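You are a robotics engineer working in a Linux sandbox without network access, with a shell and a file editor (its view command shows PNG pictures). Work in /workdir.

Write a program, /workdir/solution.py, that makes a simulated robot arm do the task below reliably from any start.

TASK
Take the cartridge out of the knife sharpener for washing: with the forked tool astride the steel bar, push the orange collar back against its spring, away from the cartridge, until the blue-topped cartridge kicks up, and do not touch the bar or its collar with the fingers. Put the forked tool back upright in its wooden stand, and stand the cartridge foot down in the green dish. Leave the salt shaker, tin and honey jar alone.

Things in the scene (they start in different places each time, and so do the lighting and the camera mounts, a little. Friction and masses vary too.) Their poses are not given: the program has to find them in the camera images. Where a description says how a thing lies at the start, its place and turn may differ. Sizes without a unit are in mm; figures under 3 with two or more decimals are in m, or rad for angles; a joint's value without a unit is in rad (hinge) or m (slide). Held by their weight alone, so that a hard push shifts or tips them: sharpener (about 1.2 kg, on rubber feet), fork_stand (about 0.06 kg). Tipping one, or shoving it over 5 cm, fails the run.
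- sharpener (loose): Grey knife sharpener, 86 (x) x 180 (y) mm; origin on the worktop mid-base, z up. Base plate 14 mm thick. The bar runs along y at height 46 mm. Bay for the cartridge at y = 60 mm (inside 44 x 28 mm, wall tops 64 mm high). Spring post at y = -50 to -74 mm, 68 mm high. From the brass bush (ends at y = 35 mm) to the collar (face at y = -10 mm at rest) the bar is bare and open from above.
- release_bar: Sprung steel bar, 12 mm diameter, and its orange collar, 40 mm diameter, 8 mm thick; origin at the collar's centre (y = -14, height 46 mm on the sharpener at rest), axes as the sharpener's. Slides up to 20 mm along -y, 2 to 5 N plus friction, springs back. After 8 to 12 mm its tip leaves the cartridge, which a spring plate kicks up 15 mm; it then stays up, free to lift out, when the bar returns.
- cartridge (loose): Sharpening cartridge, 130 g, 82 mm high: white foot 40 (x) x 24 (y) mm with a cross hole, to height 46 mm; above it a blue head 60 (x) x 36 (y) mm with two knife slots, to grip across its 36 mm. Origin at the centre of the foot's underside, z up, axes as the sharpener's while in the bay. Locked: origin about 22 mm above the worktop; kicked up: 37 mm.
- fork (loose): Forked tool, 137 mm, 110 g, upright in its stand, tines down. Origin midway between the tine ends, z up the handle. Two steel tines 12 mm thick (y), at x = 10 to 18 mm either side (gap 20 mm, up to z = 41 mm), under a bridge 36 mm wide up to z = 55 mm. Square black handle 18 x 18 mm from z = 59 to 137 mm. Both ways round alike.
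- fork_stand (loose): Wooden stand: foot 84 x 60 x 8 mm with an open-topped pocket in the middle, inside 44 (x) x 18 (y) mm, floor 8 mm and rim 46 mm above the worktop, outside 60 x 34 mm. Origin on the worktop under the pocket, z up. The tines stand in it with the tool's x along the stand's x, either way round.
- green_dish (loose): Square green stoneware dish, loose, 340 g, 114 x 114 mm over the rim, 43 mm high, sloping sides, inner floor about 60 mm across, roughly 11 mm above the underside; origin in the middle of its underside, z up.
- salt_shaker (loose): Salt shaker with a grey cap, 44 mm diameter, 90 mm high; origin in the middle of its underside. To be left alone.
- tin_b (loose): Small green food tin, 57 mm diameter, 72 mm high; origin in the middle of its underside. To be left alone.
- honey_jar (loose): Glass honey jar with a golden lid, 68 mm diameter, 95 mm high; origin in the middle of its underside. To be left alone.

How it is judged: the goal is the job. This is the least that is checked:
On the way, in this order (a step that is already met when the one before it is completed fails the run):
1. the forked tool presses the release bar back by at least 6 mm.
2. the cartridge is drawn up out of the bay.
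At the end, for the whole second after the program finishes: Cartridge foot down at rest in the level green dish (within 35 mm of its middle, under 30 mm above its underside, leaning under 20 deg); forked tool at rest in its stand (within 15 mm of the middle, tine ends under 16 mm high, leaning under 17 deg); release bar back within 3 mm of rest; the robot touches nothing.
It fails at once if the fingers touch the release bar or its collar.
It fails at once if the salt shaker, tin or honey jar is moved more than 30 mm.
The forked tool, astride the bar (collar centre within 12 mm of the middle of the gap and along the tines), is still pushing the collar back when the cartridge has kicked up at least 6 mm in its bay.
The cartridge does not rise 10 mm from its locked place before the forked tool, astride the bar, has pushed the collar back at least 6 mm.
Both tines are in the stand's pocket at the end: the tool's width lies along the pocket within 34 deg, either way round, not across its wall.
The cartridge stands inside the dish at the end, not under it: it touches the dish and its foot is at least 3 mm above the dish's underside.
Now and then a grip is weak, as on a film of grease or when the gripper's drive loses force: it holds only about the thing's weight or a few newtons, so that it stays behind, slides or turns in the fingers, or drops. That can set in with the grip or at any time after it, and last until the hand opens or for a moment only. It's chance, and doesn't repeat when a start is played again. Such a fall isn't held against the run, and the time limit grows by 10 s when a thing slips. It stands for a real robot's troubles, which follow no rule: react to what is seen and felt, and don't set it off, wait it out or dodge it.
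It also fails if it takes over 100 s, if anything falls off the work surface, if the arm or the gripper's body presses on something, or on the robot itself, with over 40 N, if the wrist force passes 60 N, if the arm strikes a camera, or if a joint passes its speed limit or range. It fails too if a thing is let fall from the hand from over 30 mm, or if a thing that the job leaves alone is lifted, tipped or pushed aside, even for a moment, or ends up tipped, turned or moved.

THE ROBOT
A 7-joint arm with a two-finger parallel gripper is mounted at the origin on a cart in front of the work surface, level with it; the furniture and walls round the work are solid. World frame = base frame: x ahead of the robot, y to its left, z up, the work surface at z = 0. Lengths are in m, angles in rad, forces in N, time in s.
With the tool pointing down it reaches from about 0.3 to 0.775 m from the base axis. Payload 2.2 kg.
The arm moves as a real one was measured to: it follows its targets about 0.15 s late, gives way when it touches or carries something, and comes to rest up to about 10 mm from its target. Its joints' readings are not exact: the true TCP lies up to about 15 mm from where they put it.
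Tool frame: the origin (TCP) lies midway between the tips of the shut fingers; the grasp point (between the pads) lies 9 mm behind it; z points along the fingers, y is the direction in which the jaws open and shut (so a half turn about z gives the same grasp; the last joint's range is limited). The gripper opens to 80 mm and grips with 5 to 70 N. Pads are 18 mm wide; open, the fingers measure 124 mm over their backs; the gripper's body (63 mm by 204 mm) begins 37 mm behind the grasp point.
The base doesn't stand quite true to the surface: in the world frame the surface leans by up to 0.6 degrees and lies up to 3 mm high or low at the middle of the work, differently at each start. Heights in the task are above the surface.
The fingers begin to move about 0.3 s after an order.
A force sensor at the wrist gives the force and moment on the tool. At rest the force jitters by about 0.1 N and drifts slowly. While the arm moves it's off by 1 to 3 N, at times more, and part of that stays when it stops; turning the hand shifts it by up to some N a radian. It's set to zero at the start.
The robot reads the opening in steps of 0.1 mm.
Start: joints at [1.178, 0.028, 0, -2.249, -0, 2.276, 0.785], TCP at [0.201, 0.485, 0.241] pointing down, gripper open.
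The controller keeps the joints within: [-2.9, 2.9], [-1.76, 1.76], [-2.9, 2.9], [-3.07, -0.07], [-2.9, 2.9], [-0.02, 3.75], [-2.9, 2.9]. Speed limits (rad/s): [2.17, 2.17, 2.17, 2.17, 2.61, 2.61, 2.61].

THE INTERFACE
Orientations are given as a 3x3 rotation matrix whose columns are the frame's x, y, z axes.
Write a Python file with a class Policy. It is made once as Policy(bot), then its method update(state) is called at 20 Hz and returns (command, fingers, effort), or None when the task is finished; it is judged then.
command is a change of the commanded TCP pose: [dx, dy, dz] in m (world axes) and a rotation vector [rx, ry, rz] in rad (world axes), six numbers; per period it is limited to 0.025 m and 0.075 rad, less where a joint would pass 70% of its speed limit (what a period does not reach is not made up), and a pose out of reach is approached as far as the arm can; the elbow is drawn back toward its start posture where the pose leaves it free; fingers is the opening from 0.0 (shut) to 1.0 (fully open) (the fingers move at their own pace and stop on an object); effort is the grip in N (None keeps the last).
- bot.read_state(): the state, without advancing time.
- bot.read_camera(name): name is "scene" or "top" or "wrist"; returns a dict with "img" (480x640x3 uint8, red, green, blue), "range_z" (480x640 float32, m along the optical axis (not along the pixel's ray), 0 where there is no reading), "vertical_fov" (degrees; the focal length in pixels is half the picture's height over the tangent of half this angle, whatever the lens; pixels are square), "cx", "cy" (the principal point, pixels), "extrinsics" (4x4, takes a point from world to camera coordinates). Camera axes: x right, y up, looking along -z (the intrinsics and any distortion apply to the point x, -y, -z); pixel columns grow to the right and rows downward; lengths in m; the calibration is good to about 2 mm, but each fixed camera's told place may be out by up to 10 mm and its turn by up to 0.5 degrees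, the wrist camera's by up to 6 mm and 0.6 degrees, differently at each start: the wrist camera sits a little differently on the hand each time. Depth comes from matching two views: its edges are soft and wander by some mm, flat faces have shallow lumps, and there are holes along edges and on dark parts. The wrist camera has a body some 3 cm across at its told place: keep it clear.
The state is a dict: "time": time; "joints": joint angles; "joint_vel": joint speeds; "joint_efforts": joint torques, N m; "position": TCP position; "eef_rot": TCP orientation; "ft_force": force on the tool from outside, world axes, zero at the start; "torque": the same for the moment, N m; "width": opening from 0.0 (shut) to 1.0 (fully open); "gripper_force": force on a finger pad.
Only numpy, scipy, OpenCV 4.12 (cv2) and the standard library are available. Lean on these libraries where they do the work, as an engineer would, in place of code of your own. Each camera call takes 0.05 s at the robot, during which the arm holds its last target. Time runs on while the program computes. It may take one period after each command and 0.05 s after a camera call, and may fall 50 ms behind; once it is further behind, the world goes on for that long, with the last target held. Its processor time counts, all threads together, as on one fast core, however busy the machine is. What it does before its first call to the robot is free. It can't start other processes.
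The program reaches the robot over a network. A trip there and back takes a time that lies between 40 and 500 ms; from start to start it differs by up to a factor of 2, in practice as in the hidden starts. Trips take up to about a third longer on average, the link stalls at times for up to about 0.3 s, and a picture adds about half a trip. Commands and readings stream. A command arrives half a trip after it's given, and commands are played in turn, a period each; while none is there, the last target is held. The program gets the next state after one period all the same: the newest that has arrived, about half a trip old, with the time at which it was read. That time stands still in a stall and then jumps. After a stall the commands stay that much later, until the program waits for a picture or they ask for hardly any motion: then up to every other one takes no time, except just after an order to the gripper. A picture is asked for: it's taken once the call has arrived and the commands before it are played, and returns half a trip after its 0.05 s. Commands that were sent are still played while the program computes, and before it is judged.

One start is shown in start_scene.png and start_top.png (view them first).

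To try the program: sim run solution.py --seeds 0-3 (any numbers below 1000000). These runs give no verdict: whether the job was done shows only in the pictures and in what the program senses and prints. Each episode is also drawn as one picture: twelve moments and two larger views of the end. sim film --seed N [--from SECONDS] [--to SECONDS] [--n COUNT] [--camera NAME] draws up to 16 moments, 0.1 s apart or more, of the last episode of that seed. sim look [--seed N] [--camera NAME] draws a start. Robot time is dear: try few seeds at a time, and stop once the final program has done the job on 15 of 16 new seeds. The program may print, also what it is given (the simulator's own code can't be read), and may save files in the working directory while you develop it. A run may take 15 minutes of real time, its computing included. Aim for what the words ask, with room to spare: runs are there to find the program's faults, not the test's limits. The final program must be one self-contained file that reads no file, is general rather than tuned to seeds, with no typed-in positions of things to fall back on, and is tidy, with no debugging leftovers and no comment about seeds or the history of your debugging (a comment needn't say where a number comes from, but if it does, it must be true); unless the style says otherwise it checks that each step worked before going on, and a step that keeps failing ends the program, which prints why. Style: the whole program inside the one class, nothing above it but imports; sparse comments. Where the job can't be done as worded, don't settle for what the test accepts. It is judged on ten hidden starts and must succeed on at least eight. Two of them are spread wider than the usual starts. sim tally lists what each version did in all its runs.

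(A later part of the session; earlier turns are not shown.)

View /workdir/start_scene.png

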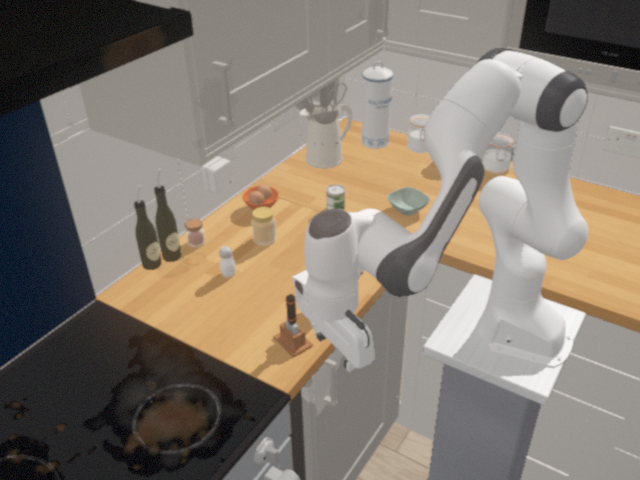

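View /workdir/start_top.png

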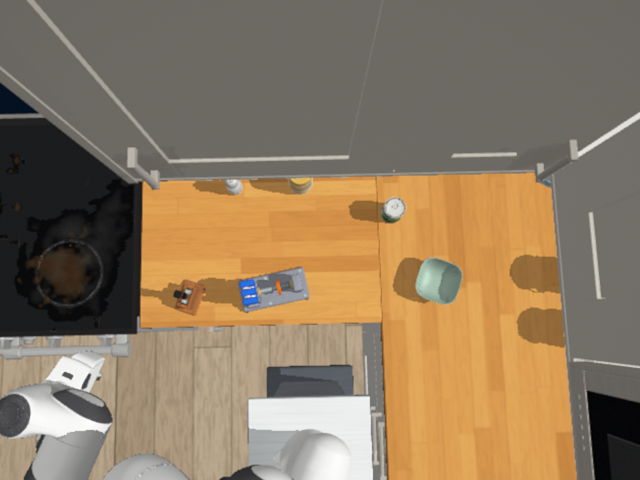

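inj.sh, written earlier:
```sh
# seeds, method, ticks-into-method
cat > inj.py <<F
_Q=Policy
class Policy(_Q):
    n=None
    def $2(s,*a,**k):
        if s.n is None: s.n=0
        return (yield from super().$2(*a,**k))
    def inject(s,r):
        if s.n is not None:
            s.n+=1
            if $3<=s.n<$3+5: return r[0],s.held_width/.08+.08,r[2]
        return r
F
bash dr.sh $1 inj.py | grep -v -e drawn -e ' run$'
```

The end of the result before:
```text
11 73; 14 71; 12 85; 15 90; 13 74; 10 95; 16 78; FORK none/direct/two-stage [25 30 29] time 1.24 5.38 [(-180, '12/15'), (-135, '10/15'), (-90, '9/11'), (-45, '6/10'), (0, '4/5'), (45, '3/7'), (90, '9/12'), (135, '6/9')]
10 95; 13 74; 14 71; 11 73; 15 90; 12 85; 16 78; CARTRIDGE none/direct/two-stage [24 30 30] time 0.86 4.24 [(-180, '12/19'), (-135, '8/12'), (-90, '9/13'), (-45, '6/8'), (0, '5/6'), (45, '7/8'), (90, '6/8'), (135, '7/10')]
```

```bash
cd /workdir; bash inj.sh 14-15 press_collar 170; bash inj.sh 16-17 stow_fork 35;  bash inj.sh 18 stand_cartridge 1; bash inj.sh 19-20 stand_cartridge 70
```

```text
seed 14: stopped at 90.04 s: the program stopped with an error, or used up its computing time (90.04 s, 2.12 s of it while the program computed)
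  peaks (forces smoothed over 0.04 s; joint_speed as a share of its limit): {'wrist_N': 21.12, 'joint_speed': 0.41}
  printed:
    Traceback (most recent call last):
      File "/workdir/dev.py", line 1111, in update
        pickle.dump((s.log,s.pics),open('data/run%d.pkl'%s.k,'wb'))
        ~~~~~~~~~~~^^^^^^^^^^^^^^^^^^^^^^^^^^^^^^^^^^^^^^^^^^^^^^^^
    OSError: [Errno 27] File too large
    run 18
    28.1 s: the cartridge did not kick up
    79.3 s: the dish is not fully in view
    Done at 89.8 s
seed 15: ran (47.49 s, 1.45 s of it while the program computed)
  peaks (forces smoothed over 0.04 s; joint_speed as a share of its limit): {'wrist_N': 4.3, 'joint_speed': 0.31}
  printed:
    run 19
    Done at 45.9 s
seed 16: ran (90.08 s, 4.41 s of it while the program computed)
  peaks (forces smoothed over 0.04 s; joint_speed as a share of its limit): {'wrist_N': 11.22, 'joint_speed': 0.51}
  printed:
    run 20
    22.5 s: the thing has slipped out of the fingers
    61.7 s: the stand is not where it was
    Done at 88.4 s
seed 17: ran (68.63 s, 2.76 s of it while the program computed)
  peaks (forces smoothed over 0.04 s; joint_speed as a share of its limit): {'wrist_N': 4.03, 'joint_speed': 0.62}
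  printed:
    run 21
    23.6 s: the thing has slipped out of the fingers
    Done at 66.9 s
seed 18: ran (83.05 s, 3.73 s of it while the program computed)
  peaks (forces smoothed over 0.04 s; joint_speed as a share of its limit): {'wrist_N': 5.83, 'joint_speed': 0.7}
  printed:
    run 22
    37.5 s: the thing has slipped out of the fingers
    59.2 s: the thing is not where it should be
    Done at 81.4 s
seed 19: ran (48.82 s, 1.62 s of it while the program computed)
  peaks (forces smoothed over 0.04 s; joint_speed as a share of its limit): {'wrist_N': 4.98, 'joint_speed': 0.41}
  printed:
    run 24
    Done at 47.2 s
seed 20: ran (49.03 s, 1.87 s of it while the program computed)
  peaks (forces smoothed over 0.04 s; joint_speed as a share of its limit): {'wrist_N': 4.23, 'joint_speed': 0.24}
  printed:
    run 23
    Done at 47.4 s
```

```bash
cd /workdir; sed -n '/^ 1[3-9]\./,$p' data/run18.txt | cut -c1-170 | sed -n '1,38p;/^ 7[6-9]\./,$p'; echo; sed -n '/^ 1[3-9]\./,$p' data/run19.txt | cut -c1-170|head -16; echo;  sed -n '/^ 2[2-9]\./,/^ 7/p' data/run20.txt | cut -c1-190; echo;  sed -n '/^ 3[7-9]\./,$p' data/run22.txt | cut -c1-190; grep IN_DISH data/run2[0-4].txt data/run19.txt
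```

```text
 14.1 travel 3.0s tip [533.  55. 122.] err [2.8 0.5 3.4] [-0.4 -0.2 -0.3] q [-0.23  0.05  0.33 -2.31  0.01  2.45  0.61]
 14.1   pic 6 SHARPENER [560.5, 32.8, 7.4, -1.0, -1.6, 16.2]
 14.1   pic 6 FORK [532.7, 58.0, 118.2, 0.1, 0.2, 16.5] moved [-0.2, -0.1, 0.1, 0.0, 0.1, 0.3]
 14.1   in_hand [-9.7, -0.3, -100.3, -0.4, 5.2, 1.7] gf 59.9 w 17.5
 15.8 slide 1.7s True tip [555.  45.  79.] err [-3.3 -0.4  3.1] [0.2 0.7 0. ] F [-0.1  0.4 -1.4]
 15.8   pic 7 SHARPENER [559.6, 33.5, 7.0, -0.9, -1.6, 16.2]
 15.8   pic 7 FORK [559.1, 45.8, 76.8, -0.9, -2.4, 15.6] moved [0.4, 0.5, -0.0, 0.3, -0.2, -0.5]
 15.8   in_hand [-9.3, 0.1, -100.4, -0.1, 5.0, 1.2] gf 59.9 w 17.5
 17.9 slide 2.1s True tip [554.  46.  65.] err [ 0.7 -0.1  0.6] [-0. -0. -0.] F [-0.1  0.2 -1.3]
 19.2 slide 1.2s True tip [555.  45.  32.] err [-0.4 -0.2  0.2] [-0.1 -0.   0.1] F [-0.1 -0.1 -1.7]
 22.9 slide 3.8s True tip [564.  16.  32.] err [-0.1 -1.5 -2. ] [-0.1  0.1  0.1] F [-1.1  5.3  8.2]
 24.5 slide 1.5s True tip [565.  14.  32.] err [ 0.  -1.4 -1.7] [-0.   0.1 -0.1] F [-1.3  5.9 11.3]
 25.3 slide 0.8s True tip [565.  12.  32.] err [-0.1 -1.5 -1.6] [ 0.   0.1 -0.1] F [-1.8  6.4 12.4]
 27.5 slide 2.2s True tip [557.  41.  32.] err [-4.1  5.4 -1.9] [ 0.3  0.7 -0.1] F [ 0.7 -4.5 20.2]
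 28.1 slide 0.6s False tip [556.  42.  36.] err [ 7.2 -8.5 -0.5] [-0.3 -1.2  0. ] F [ 2.9  0.7 -2.8]
 29.1 slide 1.0s True tip [536.  40. 141.] err [-3.7  1.6 34.1] [-0.  -0.6  0.1] F [ 0.   0.1 -0.3]
 32.1 travel 3.0s tip [ 334. -359.  141.] err [ 0.4 -1.   3.8] [ 0.1 -0.5  0.1] q [-0.47 -0.11 -0.36 -2.43  0.04  2.39 -0.27]
 32.1   pic 11 FORK [334.8, -357.3, 124.1, -0.2, -1.1, 13.0] moved [1.8, 2.3, -13.1, 1.0, -1.1, 0.3]
 32.1   in_hand [-8.7, 2.4, -113.6, 1.0, 3.9, 1.5] gf 59.8 w 17.5
 32.1   pic 11 STAND [335.3, -363.4, 6.5, -1.4, -0.5, 12.4]
 33.5 slide 1.4s True tip [ 335. -362.   71.] err [ 0.3 -0.8  4.4] [ 0.3 -0.4  0.2] F [-0.3  0.6 -2. ]
 33.5   pic 12 FORK [334.3, -362.5, 65.0, -2.3, 0.1, 13.0] moved [-0.2, -0.7, -0.0, -0.5, 0.1, 0.8]
 33.5   in_hand [-8.9, 1.7, -113.6, 0.5, 4.0, 2.3] gf 59.8 w 17.5
 33.5   pic 12 STAND [336.4, -361.9, 6.5, -1.4, -0.6, 12.7]
 34.9 slide 1.4s True tip [ 336. -361.   58.] err [-0.2 -0.3  2.5] [-0.   0.   0.1] F [-0.   0.2 -1.4]
 36.5 slide 1.6s True tip [ 336. -362.   15.] err [-0.6  0.5  0.2] [ 0.2  0.2 -0. ] F [-0.5  0.9  2.2]
 38.3 slide 0.8s True tip [ 335. -359.  172.] err [-0.9  1.9 -1.7] [0.2 0.4 0. ] F [-0.7 -0.1  1.4]
 38.3   pic 13 STAND [335.8, -362.0, 6.5, -1.4, -0.5, 12.9]
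 38.3   pic 13 FORK [335.9, -363.1, 14.5, -1.9, -0.5, 12.9] seat [-0.1, -1.3, 8.0, -0.5, 0.1, 0.0]
 39.2 travel 0.9s tip [ 334. -357.  196.] err [-3.7 -1.2 -1.2] [-0.1  0.6  0.1] q [-0.77 -0.   -0.04 -2.43  0.    2.46 -0.25]
 39.2   pic 14 STAND [335.7, -362.8, 6.6, -1.4, -0.5, 12.8]
 39.2   pic 14 FORK [335.6, -363.3, 14.5, -1.7, -0.4, 12.8] seat [-0.2, -0.7, 7.9, -0.3, 0.1, 0.0]
 40.7 travel 1.5s tip [ 335. -359.  170.] err [-0.9  0.4  1.2] [ 0.1  0.  -0.2] q [-0.79  0.04 -0.03 -2.47  0.13  2.59 -0.38]
 40.7   pic 15 STAND [335.5, -362.2, 6.5, -1.4, -0.5, 12.4]
 40.7   pic 15 FORK [336.1, -362.9, 14.5, -1.8, -0.6, 12.4] seat [0.4, -1.0, 8.0, -0.4, -0.1, -0.0]
 42.1 slide 1.4s True tip [ 335. -359.  127.] err [ 0.5  0.1 -0.4] [0.  0.1 0.4] F [-0.2  0.2 -0.1]
 42.9 slide 0.8s True tip [ 335. -360.  115.] err [ 0.5 -0.1 -0.7] [-0.1 -0.1  0.2] F [-0.1  0.   0. ]
 45.3 slide 1.4s True tip [ 336. -362.   66.] err [ 0.3 -0.3  0.9] [-0.   0.1 -0. ] F [-0.2  0.2 -1.3]
 76.4 slide 1.3s True tip [542.  95.  86.] err [-0.1  0.5  1.9] [ 0.1  0.1 -0. ] F [-0.  -0.1 -1.2]
 76.4   pic 25 CARTRIDGE [540.5, 95.1, 86.5, -0.6, -2.1, 15.9] moved [-0.6, 0.7, 0.1, 0.3, -0.0, -0.4]
 76.4   in_hand [-0.0, 0.7, -52.3, 0.2, -0.4, -0.4] gf 60.0 w 35.5
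 77.3 slide 0.8s True tip [521.  92. 110.] err [-14.4  -2.5  18.6] [-0.1 -0.2 -0. ] F [ 0.8 -0.1 -2.1]
 79.3 travel 2.0s tip [511. 374. 110.] err [ 2.6 -2.1  3.6] [-0.1 -0.3 -0.7] q [ 0.57  0.45  0.07 -1.88 -0.04  2.31  1.77]
 79.3   pic 26 CARTRIDGE [510.2, 375.4, 106.3, -0.4, 0.1, -19.1] moved [-0.1, -0.2, -0.1, -0.1, 0.1, 0.1]
 79.3   in_hand [-0.1, 0.5, -52.3, 0.2, -0.3, -0.3] gf 60.0 w 35.5
 80.0 slide 0.7s True tip [511. 374. 122.] err [ 0.3 -0.3 15.3] [ 0.1 -0.2 -0.3] F [-0.  -0.2 -2. ]
 80.5 travel 0.5s tip [510. 361. 122.] err [-2.4  1.4  5.6] [ 0.4 -0.8  0.3] q [ 0.58  0.4   0.04 -1.93 -0.04  2.34  1.78]
 80.5   pic 27 CARTRIDGE [510.0, 359.1, 117.1, 0.2, -1.5, -19.8] moved [0.0, 0.0, 0.0, 0.1, -0.0, 0.1]
 80.5   in_hand [-0.1, 0.5, -52.3, 0.3, -0.3, -0.2] gf 60.0 w 35.5
 80.5   dish [545.7, 353.4, 7.3, 0.5, -2.1, -19.7]
 83.2 slide 2.7s True tip [544. 353.  42.] err [-1.5  0.1  1.5] [-0.   0.2 -0. ] F [ 0.   0.2 -1.5]
 83.2   pic 28 CARTRIDGE [545.1, 352.9, 41.2, 0.5, -2.2, -19.9] moved [-0.1, 0.1, 0.0, 0.0, 0.1, -0.2]
 83.2   in_hand [-0.2, 0.6, -52.3, 0.3, -0.2, -0.4] gf 60.0 w 35.5
 85.0 slide 1.8s False tip [545. 353.  19.] err [-0.7 -0.1  0. ] [ 0.1 -0.  -0. ] F [-0.5 -0.8  3.1]
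 87.3   pic 29 CARTRIDGE [546.3, 354.0, 18.1, 4.2, 0.6, -20.1] moved [0.5, 0.1, -0.6, 3.2, 3.3, -0.6]
 89.8 slide 1.2s True tip [541. 353. 151.] err [ 1.  -0.3  0.2] [-0.1 -0.1 -0.1] F [-0.1  0.1  0.4]
 89.8   pic 30 CARTRIDGE [548.3, 352.7, 18.3, 3.3, 0.7, -20.1] moved [2.3, -0.5, 0.3, -0.8, -0.1, -0.0]
 89.8   IN_DISH [3.0, 0.4, 10.9, 2.3, 3.2, -0.5]

 13.4 slide 1.3s True tip [476. -83.  61.] err [ 0.5 -0.5  2.3] [-0.1  0.1  0. ] F [ 0.5 -0.9 -0.7]
 14.6 slide 1.2s True tip [477. -83.  28.] err [ 0.1 -0.   1.6] [-0.   0.  -0.1] F [ 0.5 -1.  -0.9]
 17.2 slide 2.6s True tip [ 468. -113.   27.] err [-1.2 -1.8 -0.5] [-0.1  0.2  0. ] F [ 1.6  2.7 -0.1]
 18.2 slide 1.0s True tip [476. -87.  28.] err [ 2.5  3.9 -0.1] [ 0.1 -0.1  0.1] F [ 0.7 -0.8  0.1]
 19.0 slide 0.8s True tip [476. -83.  73.] err [-1.1  1.3  4.3] [-0.  -0.2  0. ] F [-0.1 -1.8 -0.2]
 19.6 slide 0.6s True tip [476. -83. 141.] err [-2.6  1.5 19.2] [0.  0.1 0.1] F [ 0.9 -0.9  0.1]
 21.4 travel 1.8s tip [508. 168. 141.] err [ 1.4 -1.9  3.2] [-0.2 -0.2  0.5] q [ 0.13  0.05  0.19 -2.24 -0.01  2.3   0.89]
 21.4   pic 9 FORK [506.3, 170.0, 126.2, -0.1, -0.8, 14.2] moved [-1.1, -0.5, -10.8, -0.3, 0.1, 0.2]
 21.4   in_hand [-1.0, 0.3, -111.5, -0.1, -0.0, 1.2] gf 25.7 w 17.7
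 21.4   pic 9 STAND [539.8, 176.3, 5.8, -0.0, -1.1, 13.7]
 22.8 slide 1.5s True tip [539. 176.  71.] err [-0.6 -0.2  2.4] [-0.1 -0.1  0.1] F [ 0.8 -0.2 -0.9]
 22.8   pic 10 FORK [540.1, 176.9, 67.3, 0.1, -0.9, 13.0] moved [-0.2, 0.1, -0.0, 0.1, 0.1, -0.6]
 22.8   in_hand [-1.2, 0.4, -111.5, -0.0, 0.1, 0.6] gf 25.7 w 17.7
 22.8   pic 10 STAND [539.1, 177.1, 5.7, 0.1, -1.1, 14.4]
 24.2 slide 1.4s True tip [538. 177.  58.] err [0.6 0.4 2. ] [ 0.1  0.1 -0.4] F [ 0.3 -0.5 -0.9]
 25.9 slide 1.6s True tip [539. 177.  14.] err [-0.7 -0.   0.3] [-0.   0.2 -0.1] F [ 0.4 -0.6  0.3]

 25.0 travel 1.2s tip [482. 285. 220.] err [-3.1 -1.4  2.7] [-0.4  1.1  0.4] q [ 0.46  0.16  0.07 -2.15 -0.02  2.33  1.07]
 25.0   pic 9 FORK [523.7, 318.6, 18.9, 46.2, -105.8, -108.7] located
 25.0   plan grip [0.0, -3.2, 109.9, -69.3, 69.3, 69.3] att [  4.  -7. -51.] direct False target [466.7, 376.7, 17.7, 89.8, -6.1, -6.1] 0.7s
 27.7 travel 2.7s tip [449. 399. 180.] err [ 3.  -1.2  3. ] [-0.4 -1.1 -0.2] q [ 0.73  0.28 -0.   -2.13 -0.02  2.54  2.42]
 28.9 slide 1.2s True tip [444. 395. 111.] err [-1.4 -0.5  5.3] [ 0.2  0.3 -0. ] F [-1.3  1.7 -0. ]
 28.9   pic 10 FORK [522.5, 324.8, 20.1, 47.0, -104.8, -109.5] moved [-3.2, 0.9, 5.5, -0.7, 0.3, -0.8]
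 29.9 slide 1.0s True tip [448. 406.  59.] err [ 0.1 -0.9  5.1] [ 0.2 -0.1 -0.2] F [-0.9  2.  -0.7]
 29.9   pic 11 FORK [521.9, 325.4, 19.8, 47.0, -104.6, -109.5] moved [-0.4, -1.7, 0.8, -0.9, 0.4, -0.8]
 31.0 slide 1.1s True tip [451. 409.  28.] err [-1.5 -1.   2.3] [-0.   0.1 -0.1] F [-1.1  1.7  0. ]
 31.9 slide 0.9s True tip [452. 410.  16.] err [-0.1  0.3  1.3] [ 0.1 -0.1 -0.2] F [-1.1  1.9  0.2]
 33.6 slide 1.0s True tip [515. 320.  77.] err [-2.2 -1.4  8.9] [0. 0. 0.] F [-1.1  2.2 -0.9]
 34.5 slide 0.9s True tip [515. 320. 151.] err [ 1.6  1.  -1.6] [-0.1 -0.1  0.4] F [-1.   1.5 -0.4]
 34.5   pic 12 FORK [511.8, 317.9, 151.3, 44.6, -105.5, -109.4] moved [0.3, -1.5, 0.2, -0.7, -0.1, 0.6]
 34.5   in_hand [109.5, -0.3, 2.7, 68.3, -69.3, -69.4] gf 60.0 w 17.5
 38.3 travel 3.8s tip [467. 377. 148.] err [-1.4  0.1  2.8] [-0.1 -0.1  0.8] q [ 0.45  0.21  0.09 -2.31 -0.    2.52 -0.11]
 39.8 slide 1.5s True tip [467. 377.  33.] err [ 0.1 -0.  -6.8] [ 0.  -0.1 -0.1] F [-0.2 -0.1 -1.9]
 40.6 slide 0.9s False tip [467. 377.  17.] err [-1.3 -0.7 -0.3] [-0.1  0.2 -0. ] F [0.6 0.3 0.2]
 43.1 slide 1.5s True tip [452. 268. 170.] err [ 0.1  0.4 21.8] [ 0.1  0.1 -0.1] F [0.4 0.6 0.5]
 45.0 travel 1.9s tip [452. 268. 220.] err [ 3.2 -0.4  1.4] [-0.3 -0.5 -0.6] q [ 0.53  0.06  0.   -2.27  0.01  2.33  1.04]
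 45.0   pic 14 FORK [472.3, 374.3, 16.4, -9.5, -123.7, 124.5] located
 45.0   plan grip [-0.0, 0.8, 104.2, 39.0, 39.0, -83.7] att [39. -6. 83.] direct True target [582.1, 342.2, 17.4, -0.3, -1.2, -13.2] 0.7s
 49.7 travel 4.6s tip [458. 271. 180.] err [2.9 2.7 3.5] [ 0.6 -0.4  0.2] q [ 0.42  0.1   0.04 -2.43  1.28  2.57 -1.32]
 50.5 slide 0.9s True tip [456. 271. 115.] err [0.1 0.2 5. ] [ 0.1 -0.3 -0.2] F [ 0.   1.  -1.1]
 50.5   pic 15 FORK [469.3, 370.9, 13.6, -10.5, -123.0, 125.0] moved [2.6, 2.8, 3.8, 0.5, 0.5, 0.4]
 51.6 slide 1.1s True tip [454. 268.  58.] err [0.9 1.1 5.7] [ 0.  -0.3 -0.1] F [ 0.7  0.8 -1.3]
 51.6   pic 16 FORK [467.7, 372.1, 13.3, -10.7, -123.0, 125.1] moved [0.8, 1.2, -1.0, 0.6, 0.5, 0.5]
 53.5 slide 1.8s True tip [453. 269.  26.] err [-0.7 -0.4  2.2] [-0.   0.1  0.1] F [ 0.4  0.8 -0.6]
 54.3 slide 0.8s True tip [453. 269.  14.] err [ 0.2 -0.1  1.1] [-0.  -0.1 -0.1] F [ 0.4  0.7 -0.6]
 56.0 slide 0.9s True tip [465. 372.  69.] err [-2.   0.   8.9] [0.2 0.3 0.1] F [ 0.1  1.3 -1.5]
 56.9 slide 0.9s True tip [465. 372. 145.] err [ 0.2 -1.5 -2.5] [-0.3  0.4  0. ] F [ 0.7  1.5 -0.6]
 56.9   pic 17 FORK [461.9, 372.5, 146.7, -10.4, -123.4, 125.8] moved [0.8, 1.2, -0.7, 0.7, -0.2, 0.5]
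 56.9   in_hand [79.6, 0.8, -67.3, -38.5, -38.4, 84.6] gf 59.9 w 17.5
 61.7 travel 4.7s tip [571. 338. 144.] err [0.2 1.  4.4] [ 0.5  0.1 -0.5] q [ 0.39  0.28  0.06 -2.05  1.3   2.52  1.99]
 61.7   pic 18 FORK [570.5, 336.5, 139.8, -0.8, -1.2, -13.2] moved [-0.0, -0.4, -0.1, -0.1, -0.1, -0.2]
 61.7   in_hand [79.9, 0.7, -67.1, -38.4, -38.6, 84.4] gf 59.9 w 17.5
 63.1 slide 1.5s True tip [581. 343.  74.] err [-0.   0.   2.9] [ 0.  -0.1 -0.1] F [-0.5  2.9 -0.8]
 63.1   pic 19 FORK [582.2, 343.1, 69.4, -0.2, -1.2, -13.3] moved [0.0, 0.0, 0.0, 0.0, -0.0, -0.1]
 63.1   in_hand [79.9, 0.8, -67.0, -38.3, -38.6, 84.3] gf 59.9 w 17.5
 63.1   pic 19 STAND [582.6, 336.2, 7.2, -0.8, -1.7, -14.3]
 65.4 slide 2.3s True tip [581. 337.  59.] err [0.3 1.3 2. ] [0.1 0.2 0. ] F [-0.4  2.5 -0.3]
 66.9 slide 1.5s False tip [582. 336.  16.] err [-1.2 -0.7 -0.2] [-0.1  0.1  0.1] F [-0.2  2.7  0. ]
 68.7 slide 0.8s True tip [578. 340. 174.] err [-1.7 -1.1 -3.9] [-0.2  0.6  0.2] F [-0.5  2.8  2.1]
 68.7   pic 20 STAND [583.0, 336.0, 7.0, -0.8, -1.8, -14.2]
 68.7   pic 20 FORK [585.7, 336.4, 15.3, -0.8, -1.8, -14.2] seat [2.8, 1.0, 8.2, 0.0, -0.0, -0.0]
 71.7 travel 2.9s tip [521.  83. 179.] err [-1.3 -0.4  2. ] [-0.1 -0.2  0.5] q [ 0.15  0.14  0.01 -2.29 -0.03  2.45  1.05]

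 37.0 slide 0.7s True tip [468.  38. 107.] err [ 0.6  0.2 16.6] [-0.  0.  0.] F [ 0.9  0.1 -2. ]
 38.9 slide 0.2s True tip [470.  90. 167.] err [-0.8 -0.8  7.9] [-0.2  0.   0.5] F [1.3 0.3 0. ]
 39.9 travel 1.0s tip [467.  56. 220.] err [-1.1 -0.6 -3.1] [0.2 0.1 0.5] q [ 0.12 -0.09 -0.   -2.45 -0.    2.36  0.86]
 39.9   pic 15 CARTRIDGE [474.6, 43.0, 88.2, -19.2, -127.8, 112.6] located
 39.9   IN_DISH [-91.6, -281.9, 98.6, -29.4, -120.7, 107.6]
 39.9   plan grip [0.0, 6.9, 58.2, 39.0, 39.0, -83.7] att [ 45. -14.  75.] direct True target [514.2, 337.5, 3.2, 0.6, 0.6, -169.6] 0.8s
 43.9 travel 4.0s tip [458. -11. 177.] err [-0.4  0.6  3.8] [ 0.4 -0.7  0.1] q [-0.04  0.06 -0.24 -2.49  1.11  2.17 -1.65]
 44.2 slide 0.3s True tip [457. -11. 173.] err [-1.9  0.1 -0.1] [ 0.2 -0.1 -0.3] F [0.4 0.6 0.9]
 44.2   pic 16 CARTRIDGE [467.1, 40.1, 83.5, -18.5, -126.7, 113.3] moved [6.6, 3.8, 5.3, 0.9, -0.1, -0.5]
 45.2 slide 1.0s True tip [451. -15. 114.] err [1.  0.2 5.9] [-0.  -0.3 -0.2] F [ 0.6 -0.1 -0.1]
 45.2   pic 17 CARTRIDGE [466.8, 42.0, 83.7, -18.5, -126.8, 113.1] moved [0.8, 1.0, -1.8, 0.8, 0.0, -0.6]
 46.5 slide 1.3s True tip [452. -14.  82.] err [-1.1 -0.1  3.5] [-0.1  0.1  0. ] F [0.4 0.6 0.4]
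 47.4 slide 0.9s True tip [452. -13.  70.] err [ 0.6 -0.3  2. ] [ 0.  -0.   0.1] F [0.3 0.2 0.3]
 49.1 slide 0.9s True tip [465.  42. 141.] err [-2.   0.3  9.2] [-0.1  0.2  0.1] F [ 0.5  0.5 -1.1]
 49.8 slide 0.6s True tip [465.  42. 158.] err [-0.3  0.4  1.7] [0.2 0.  0.1] F [ 0.3  0.6 -0.6]
 49.8   pic 18 CARTRIDGE [464.7, 42.3, 155.8, -18.5, -126.6, 113.5] moved [0.4, 0.8, -0.4, 0.9, -0.2, -0.3]
 49.8   in_hand [49.7, 0.4, -32.0, -38.0, -38.6, 83.5] gf 60.0 w 59.3
 54.5 travel 4.8s tip [517. 317. 107.] err [0.8 1.1 1.2] [-1.2 -0.1  0.4] q [ 0.77  0.62 -0.02 -1.64 -0.67  1.7   0.08]
 54.5   pic 19 CARTRIDGE [518.2, 308.2, 106.8, 1.8, -6.0, -169.5] moved [-0.3, 8.4, 0.8, 5.5, 0.3, 0.4]
 54.5   in_hand [43.5, 0.2, -37.8, -34.1, -34.1, 85.0] gf 60.0 w 59.3
 54.5   dish [521.1, 298.4, 9.6, 2.4, 0.4, -169.6]
 56.0 slide 1.4s True tip [520. 298.  45.] err [ 0.8 -1.7 -0.2] [-0.4 -0.1  0.2] F [-0.5 -0.2 -0.1]
 56.0   pic 20 CARTRIDGE [518.7, 301.1, 44.8, 2.3, 1.1, -169.7] moved [0.1, -0.0, 0.0, -0.0, -0.1, -0.0]
 56.0   in_hand [43.5, 0.3, -37.8, -34.1, -34.1, 85.0] gf 60.0 w 59.3
 57.2 slide 1.2s False tip [521. 298.  26.] err [ 0.3 -0.1  0.4] [-0.1 -0.   0.1] F [-2.3 -1.   5.9]
 59.2   pic 21 CARTRIDGE None located
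 60.5 slide 1.3s True tip [520. 293. 167.] err [-2.3 -1.3 11.6] [0.1 0.3 0.1] F [ 0.  -1.8  1.5]
 62.9 travel 2.4s tip [478. 274. 220.] err [1.6 4.8 0.8] [ 0.5  1.1 -0.1] q [ 0.79  0.12 -0.28 -2.2   0.02  2.33  1.02]
 62.9   pic 22 CARTRIDGE [521.1, 293.2, 32.2, 7.4, -84.1, -150.9] located
 62.9   IN_DISH [0.3, 5.0, 22.6, 58.4, -1.7, -1.3]
 62.9   plan grip [-0.0, -5.8, 64.1, -31.3, -31.3, -86.0] att [-18.  -4.  98.] direct True target [520.8, 298.3, 20.6, 2.4, 0.4, -169.6] 0.7s
 66.1 travel 3.2s tip [511. 350. 177.] err [0.6 3.8 0.5] [-1.1 -0.2  0.6] q [ 0.72  0.45 -0.05 -1.81 -0.28  2.1  -0.09]
 66.7 slide 0.6s True tip [511. 350. 160.] err [0.5 1.7 2.7] [ 0.  -0.4 -0. ] F [-0.1 -1.1 -0.9]
 66.7   pic 23 CARTRIDGE [522.6, 294.4, 32.0, 8.4, -83.2, -150.8] moved [-1.6, -0.7, 0.7, -0.5, 0.9, 0.1]
 67.8 slide 1.1s True tip [512. 351. 105.] err [-0.1 -0.8  2.5] [-0.3  0.  -0.1] F [-0.1 -1.1 -0.5]
 67.8   pic 24 CARTRIDGE [521.6, 295.2, 31.5, 8.7, -82.5, -151.3] moved [-0.2, -1.4, 0.5, -1.0, 1.1, -0.1]
 69.0 slide 1.2s True tip [512. 351.  73.] err [-0.2 -0.5  1.4] [ 0.2 -0.  -0.2] F [ 0.  -1.   0.2]
 69.7 slide 0.7s True tip [512. 351.  61.] err [-0.1  0.8  1.3] [ 0.2 -0.1 -0.1] F [-0.2 -0.9 -0.6]
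 71.5 slide 1.0s True tip [520. 295.  88.] err [-0.7 -0.8  7.5] [0.  0.1 0. ] F [-0.2 -1.1 -1.2]
 72.3 slide 0.8s True tip [520. 295. 142.] err [ 0.5 -0.4 -2.7] [-0.2  0.1  0. ] F [-0.4 -1.4 -0.6]
 72.3   pic 25 CARTRIDGE [517.6, 303.0, 131.6, 6.6, -69.9, -158.2] moved [0.5, -15.7, -0.2, -10.1, -0.3, -0.4]
 72.3   in_hand [-33.7, 0.4, -54.7, 23.2, 23.2, 87.3] gf 60.0 w 59.3
 74.2 travel 2.0s tip [488. 254. 125.] err [1.2 6.8 4.2] [ 0.3 -0.9 -0. ] q [ 0.33  0.17  0.03 -2.26  0.77  2.38 -1.21]
 74.2   pic 26 CARTRIDGE [486.3, 247.8, 120.7, 1.0, 0.1, -169.4] moved [0.1, 0.1, -0.0, 0.0, -0.1, 0.0]
 74.2   in_hand [-33.8, 0.5, -54.7, 23.3, 23.2, 87.3] gf 60.0 w 59.3
 74.2   dish [522.0, 314.3, 7.4, 2.9, -1.0, -169.6]
 76.1 slide 1.8s True tip [521. 315.  42.] err [-1.8  0.5  0.7] [-0.2 -0.1  0.2] F [-0.1 -0.  -1.7]
 76.1   pic 27 CARTRIDGE [522.7, 314.6, 41.9, 2.8, -0.5, -169.8] moved [0.1, -0.4, -0.0, -0.2, -0.0, -0.1]
 76.1   in_hand [-33.5, 0.6, -54.9, 23.2, 23.0, 87.2] gf 60.0 w 59.3
 77.4 slide 1.3s False tip [522. 315.  20.] err [ 0.9  0.9 -0.1] [ 0.2  0.  -0.1] F [-1.3 -1.   1.4]
 79.4   pic 28 CARTRIDGE [521.7, 314.5, 19.9, 4.8, 0.4, -169.7] moved [0.3, 0.0, -3.6, -0.9, 1.2, -0.2]
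 81.4 slide 1.1s True tip [516. 318. 164.] err [ 0.6 -0.7 -1.7] [-0.2  0.1 -0.1] F [-0.3  0.1  0.4]
 81.4   pic 29 CARTRIDGE [523.7, 312.5, 19.7, 5.0, -0.4, -169.6] moved [-1.6, 2.3, -0.2, 0.6, 0.1, 0.1]
 81.4   IN_DISH [-1.8, 2.3, 12.2, -0.3, 1.4, -0.1]
data/run20.txt: 88.4   IN_DISH [2.3, 0.1, 11.9, 2.0, 4.8, -0.6]
data/run21.txt: 66.9   IN_DISH [0.6, -2.7, 12.6, -2.5, 0.6, -0.2]
data/run22.txt: 39.9   IN_DISH [-91.6, -281.9, 98.6, -29.4, -120.7, 107.6]
data/run22.txt: 62.9   IN_DISH [0.3, 5.0, 22.6, 58.4, -1.7, -1.3]
data/run22.txt: 81.4   IN_DISH [-1.8, 2.3, 12.2, -0.3, 1.4, -0.1]
data/run23.txt: 47.4   IN_DISH [0.6, -2.2, 12.1, 0.0, 2.7, 0.4]
data/run24.txt: 47.2   IN_DISH [-0.4, -3.0, 13.0, 1.5, 1.4, 0.8]
data/run19.txt: 45.9   IN_DISH [-0.2, -2.8, 12.1, -1.0, 0.7, -0.1]
```

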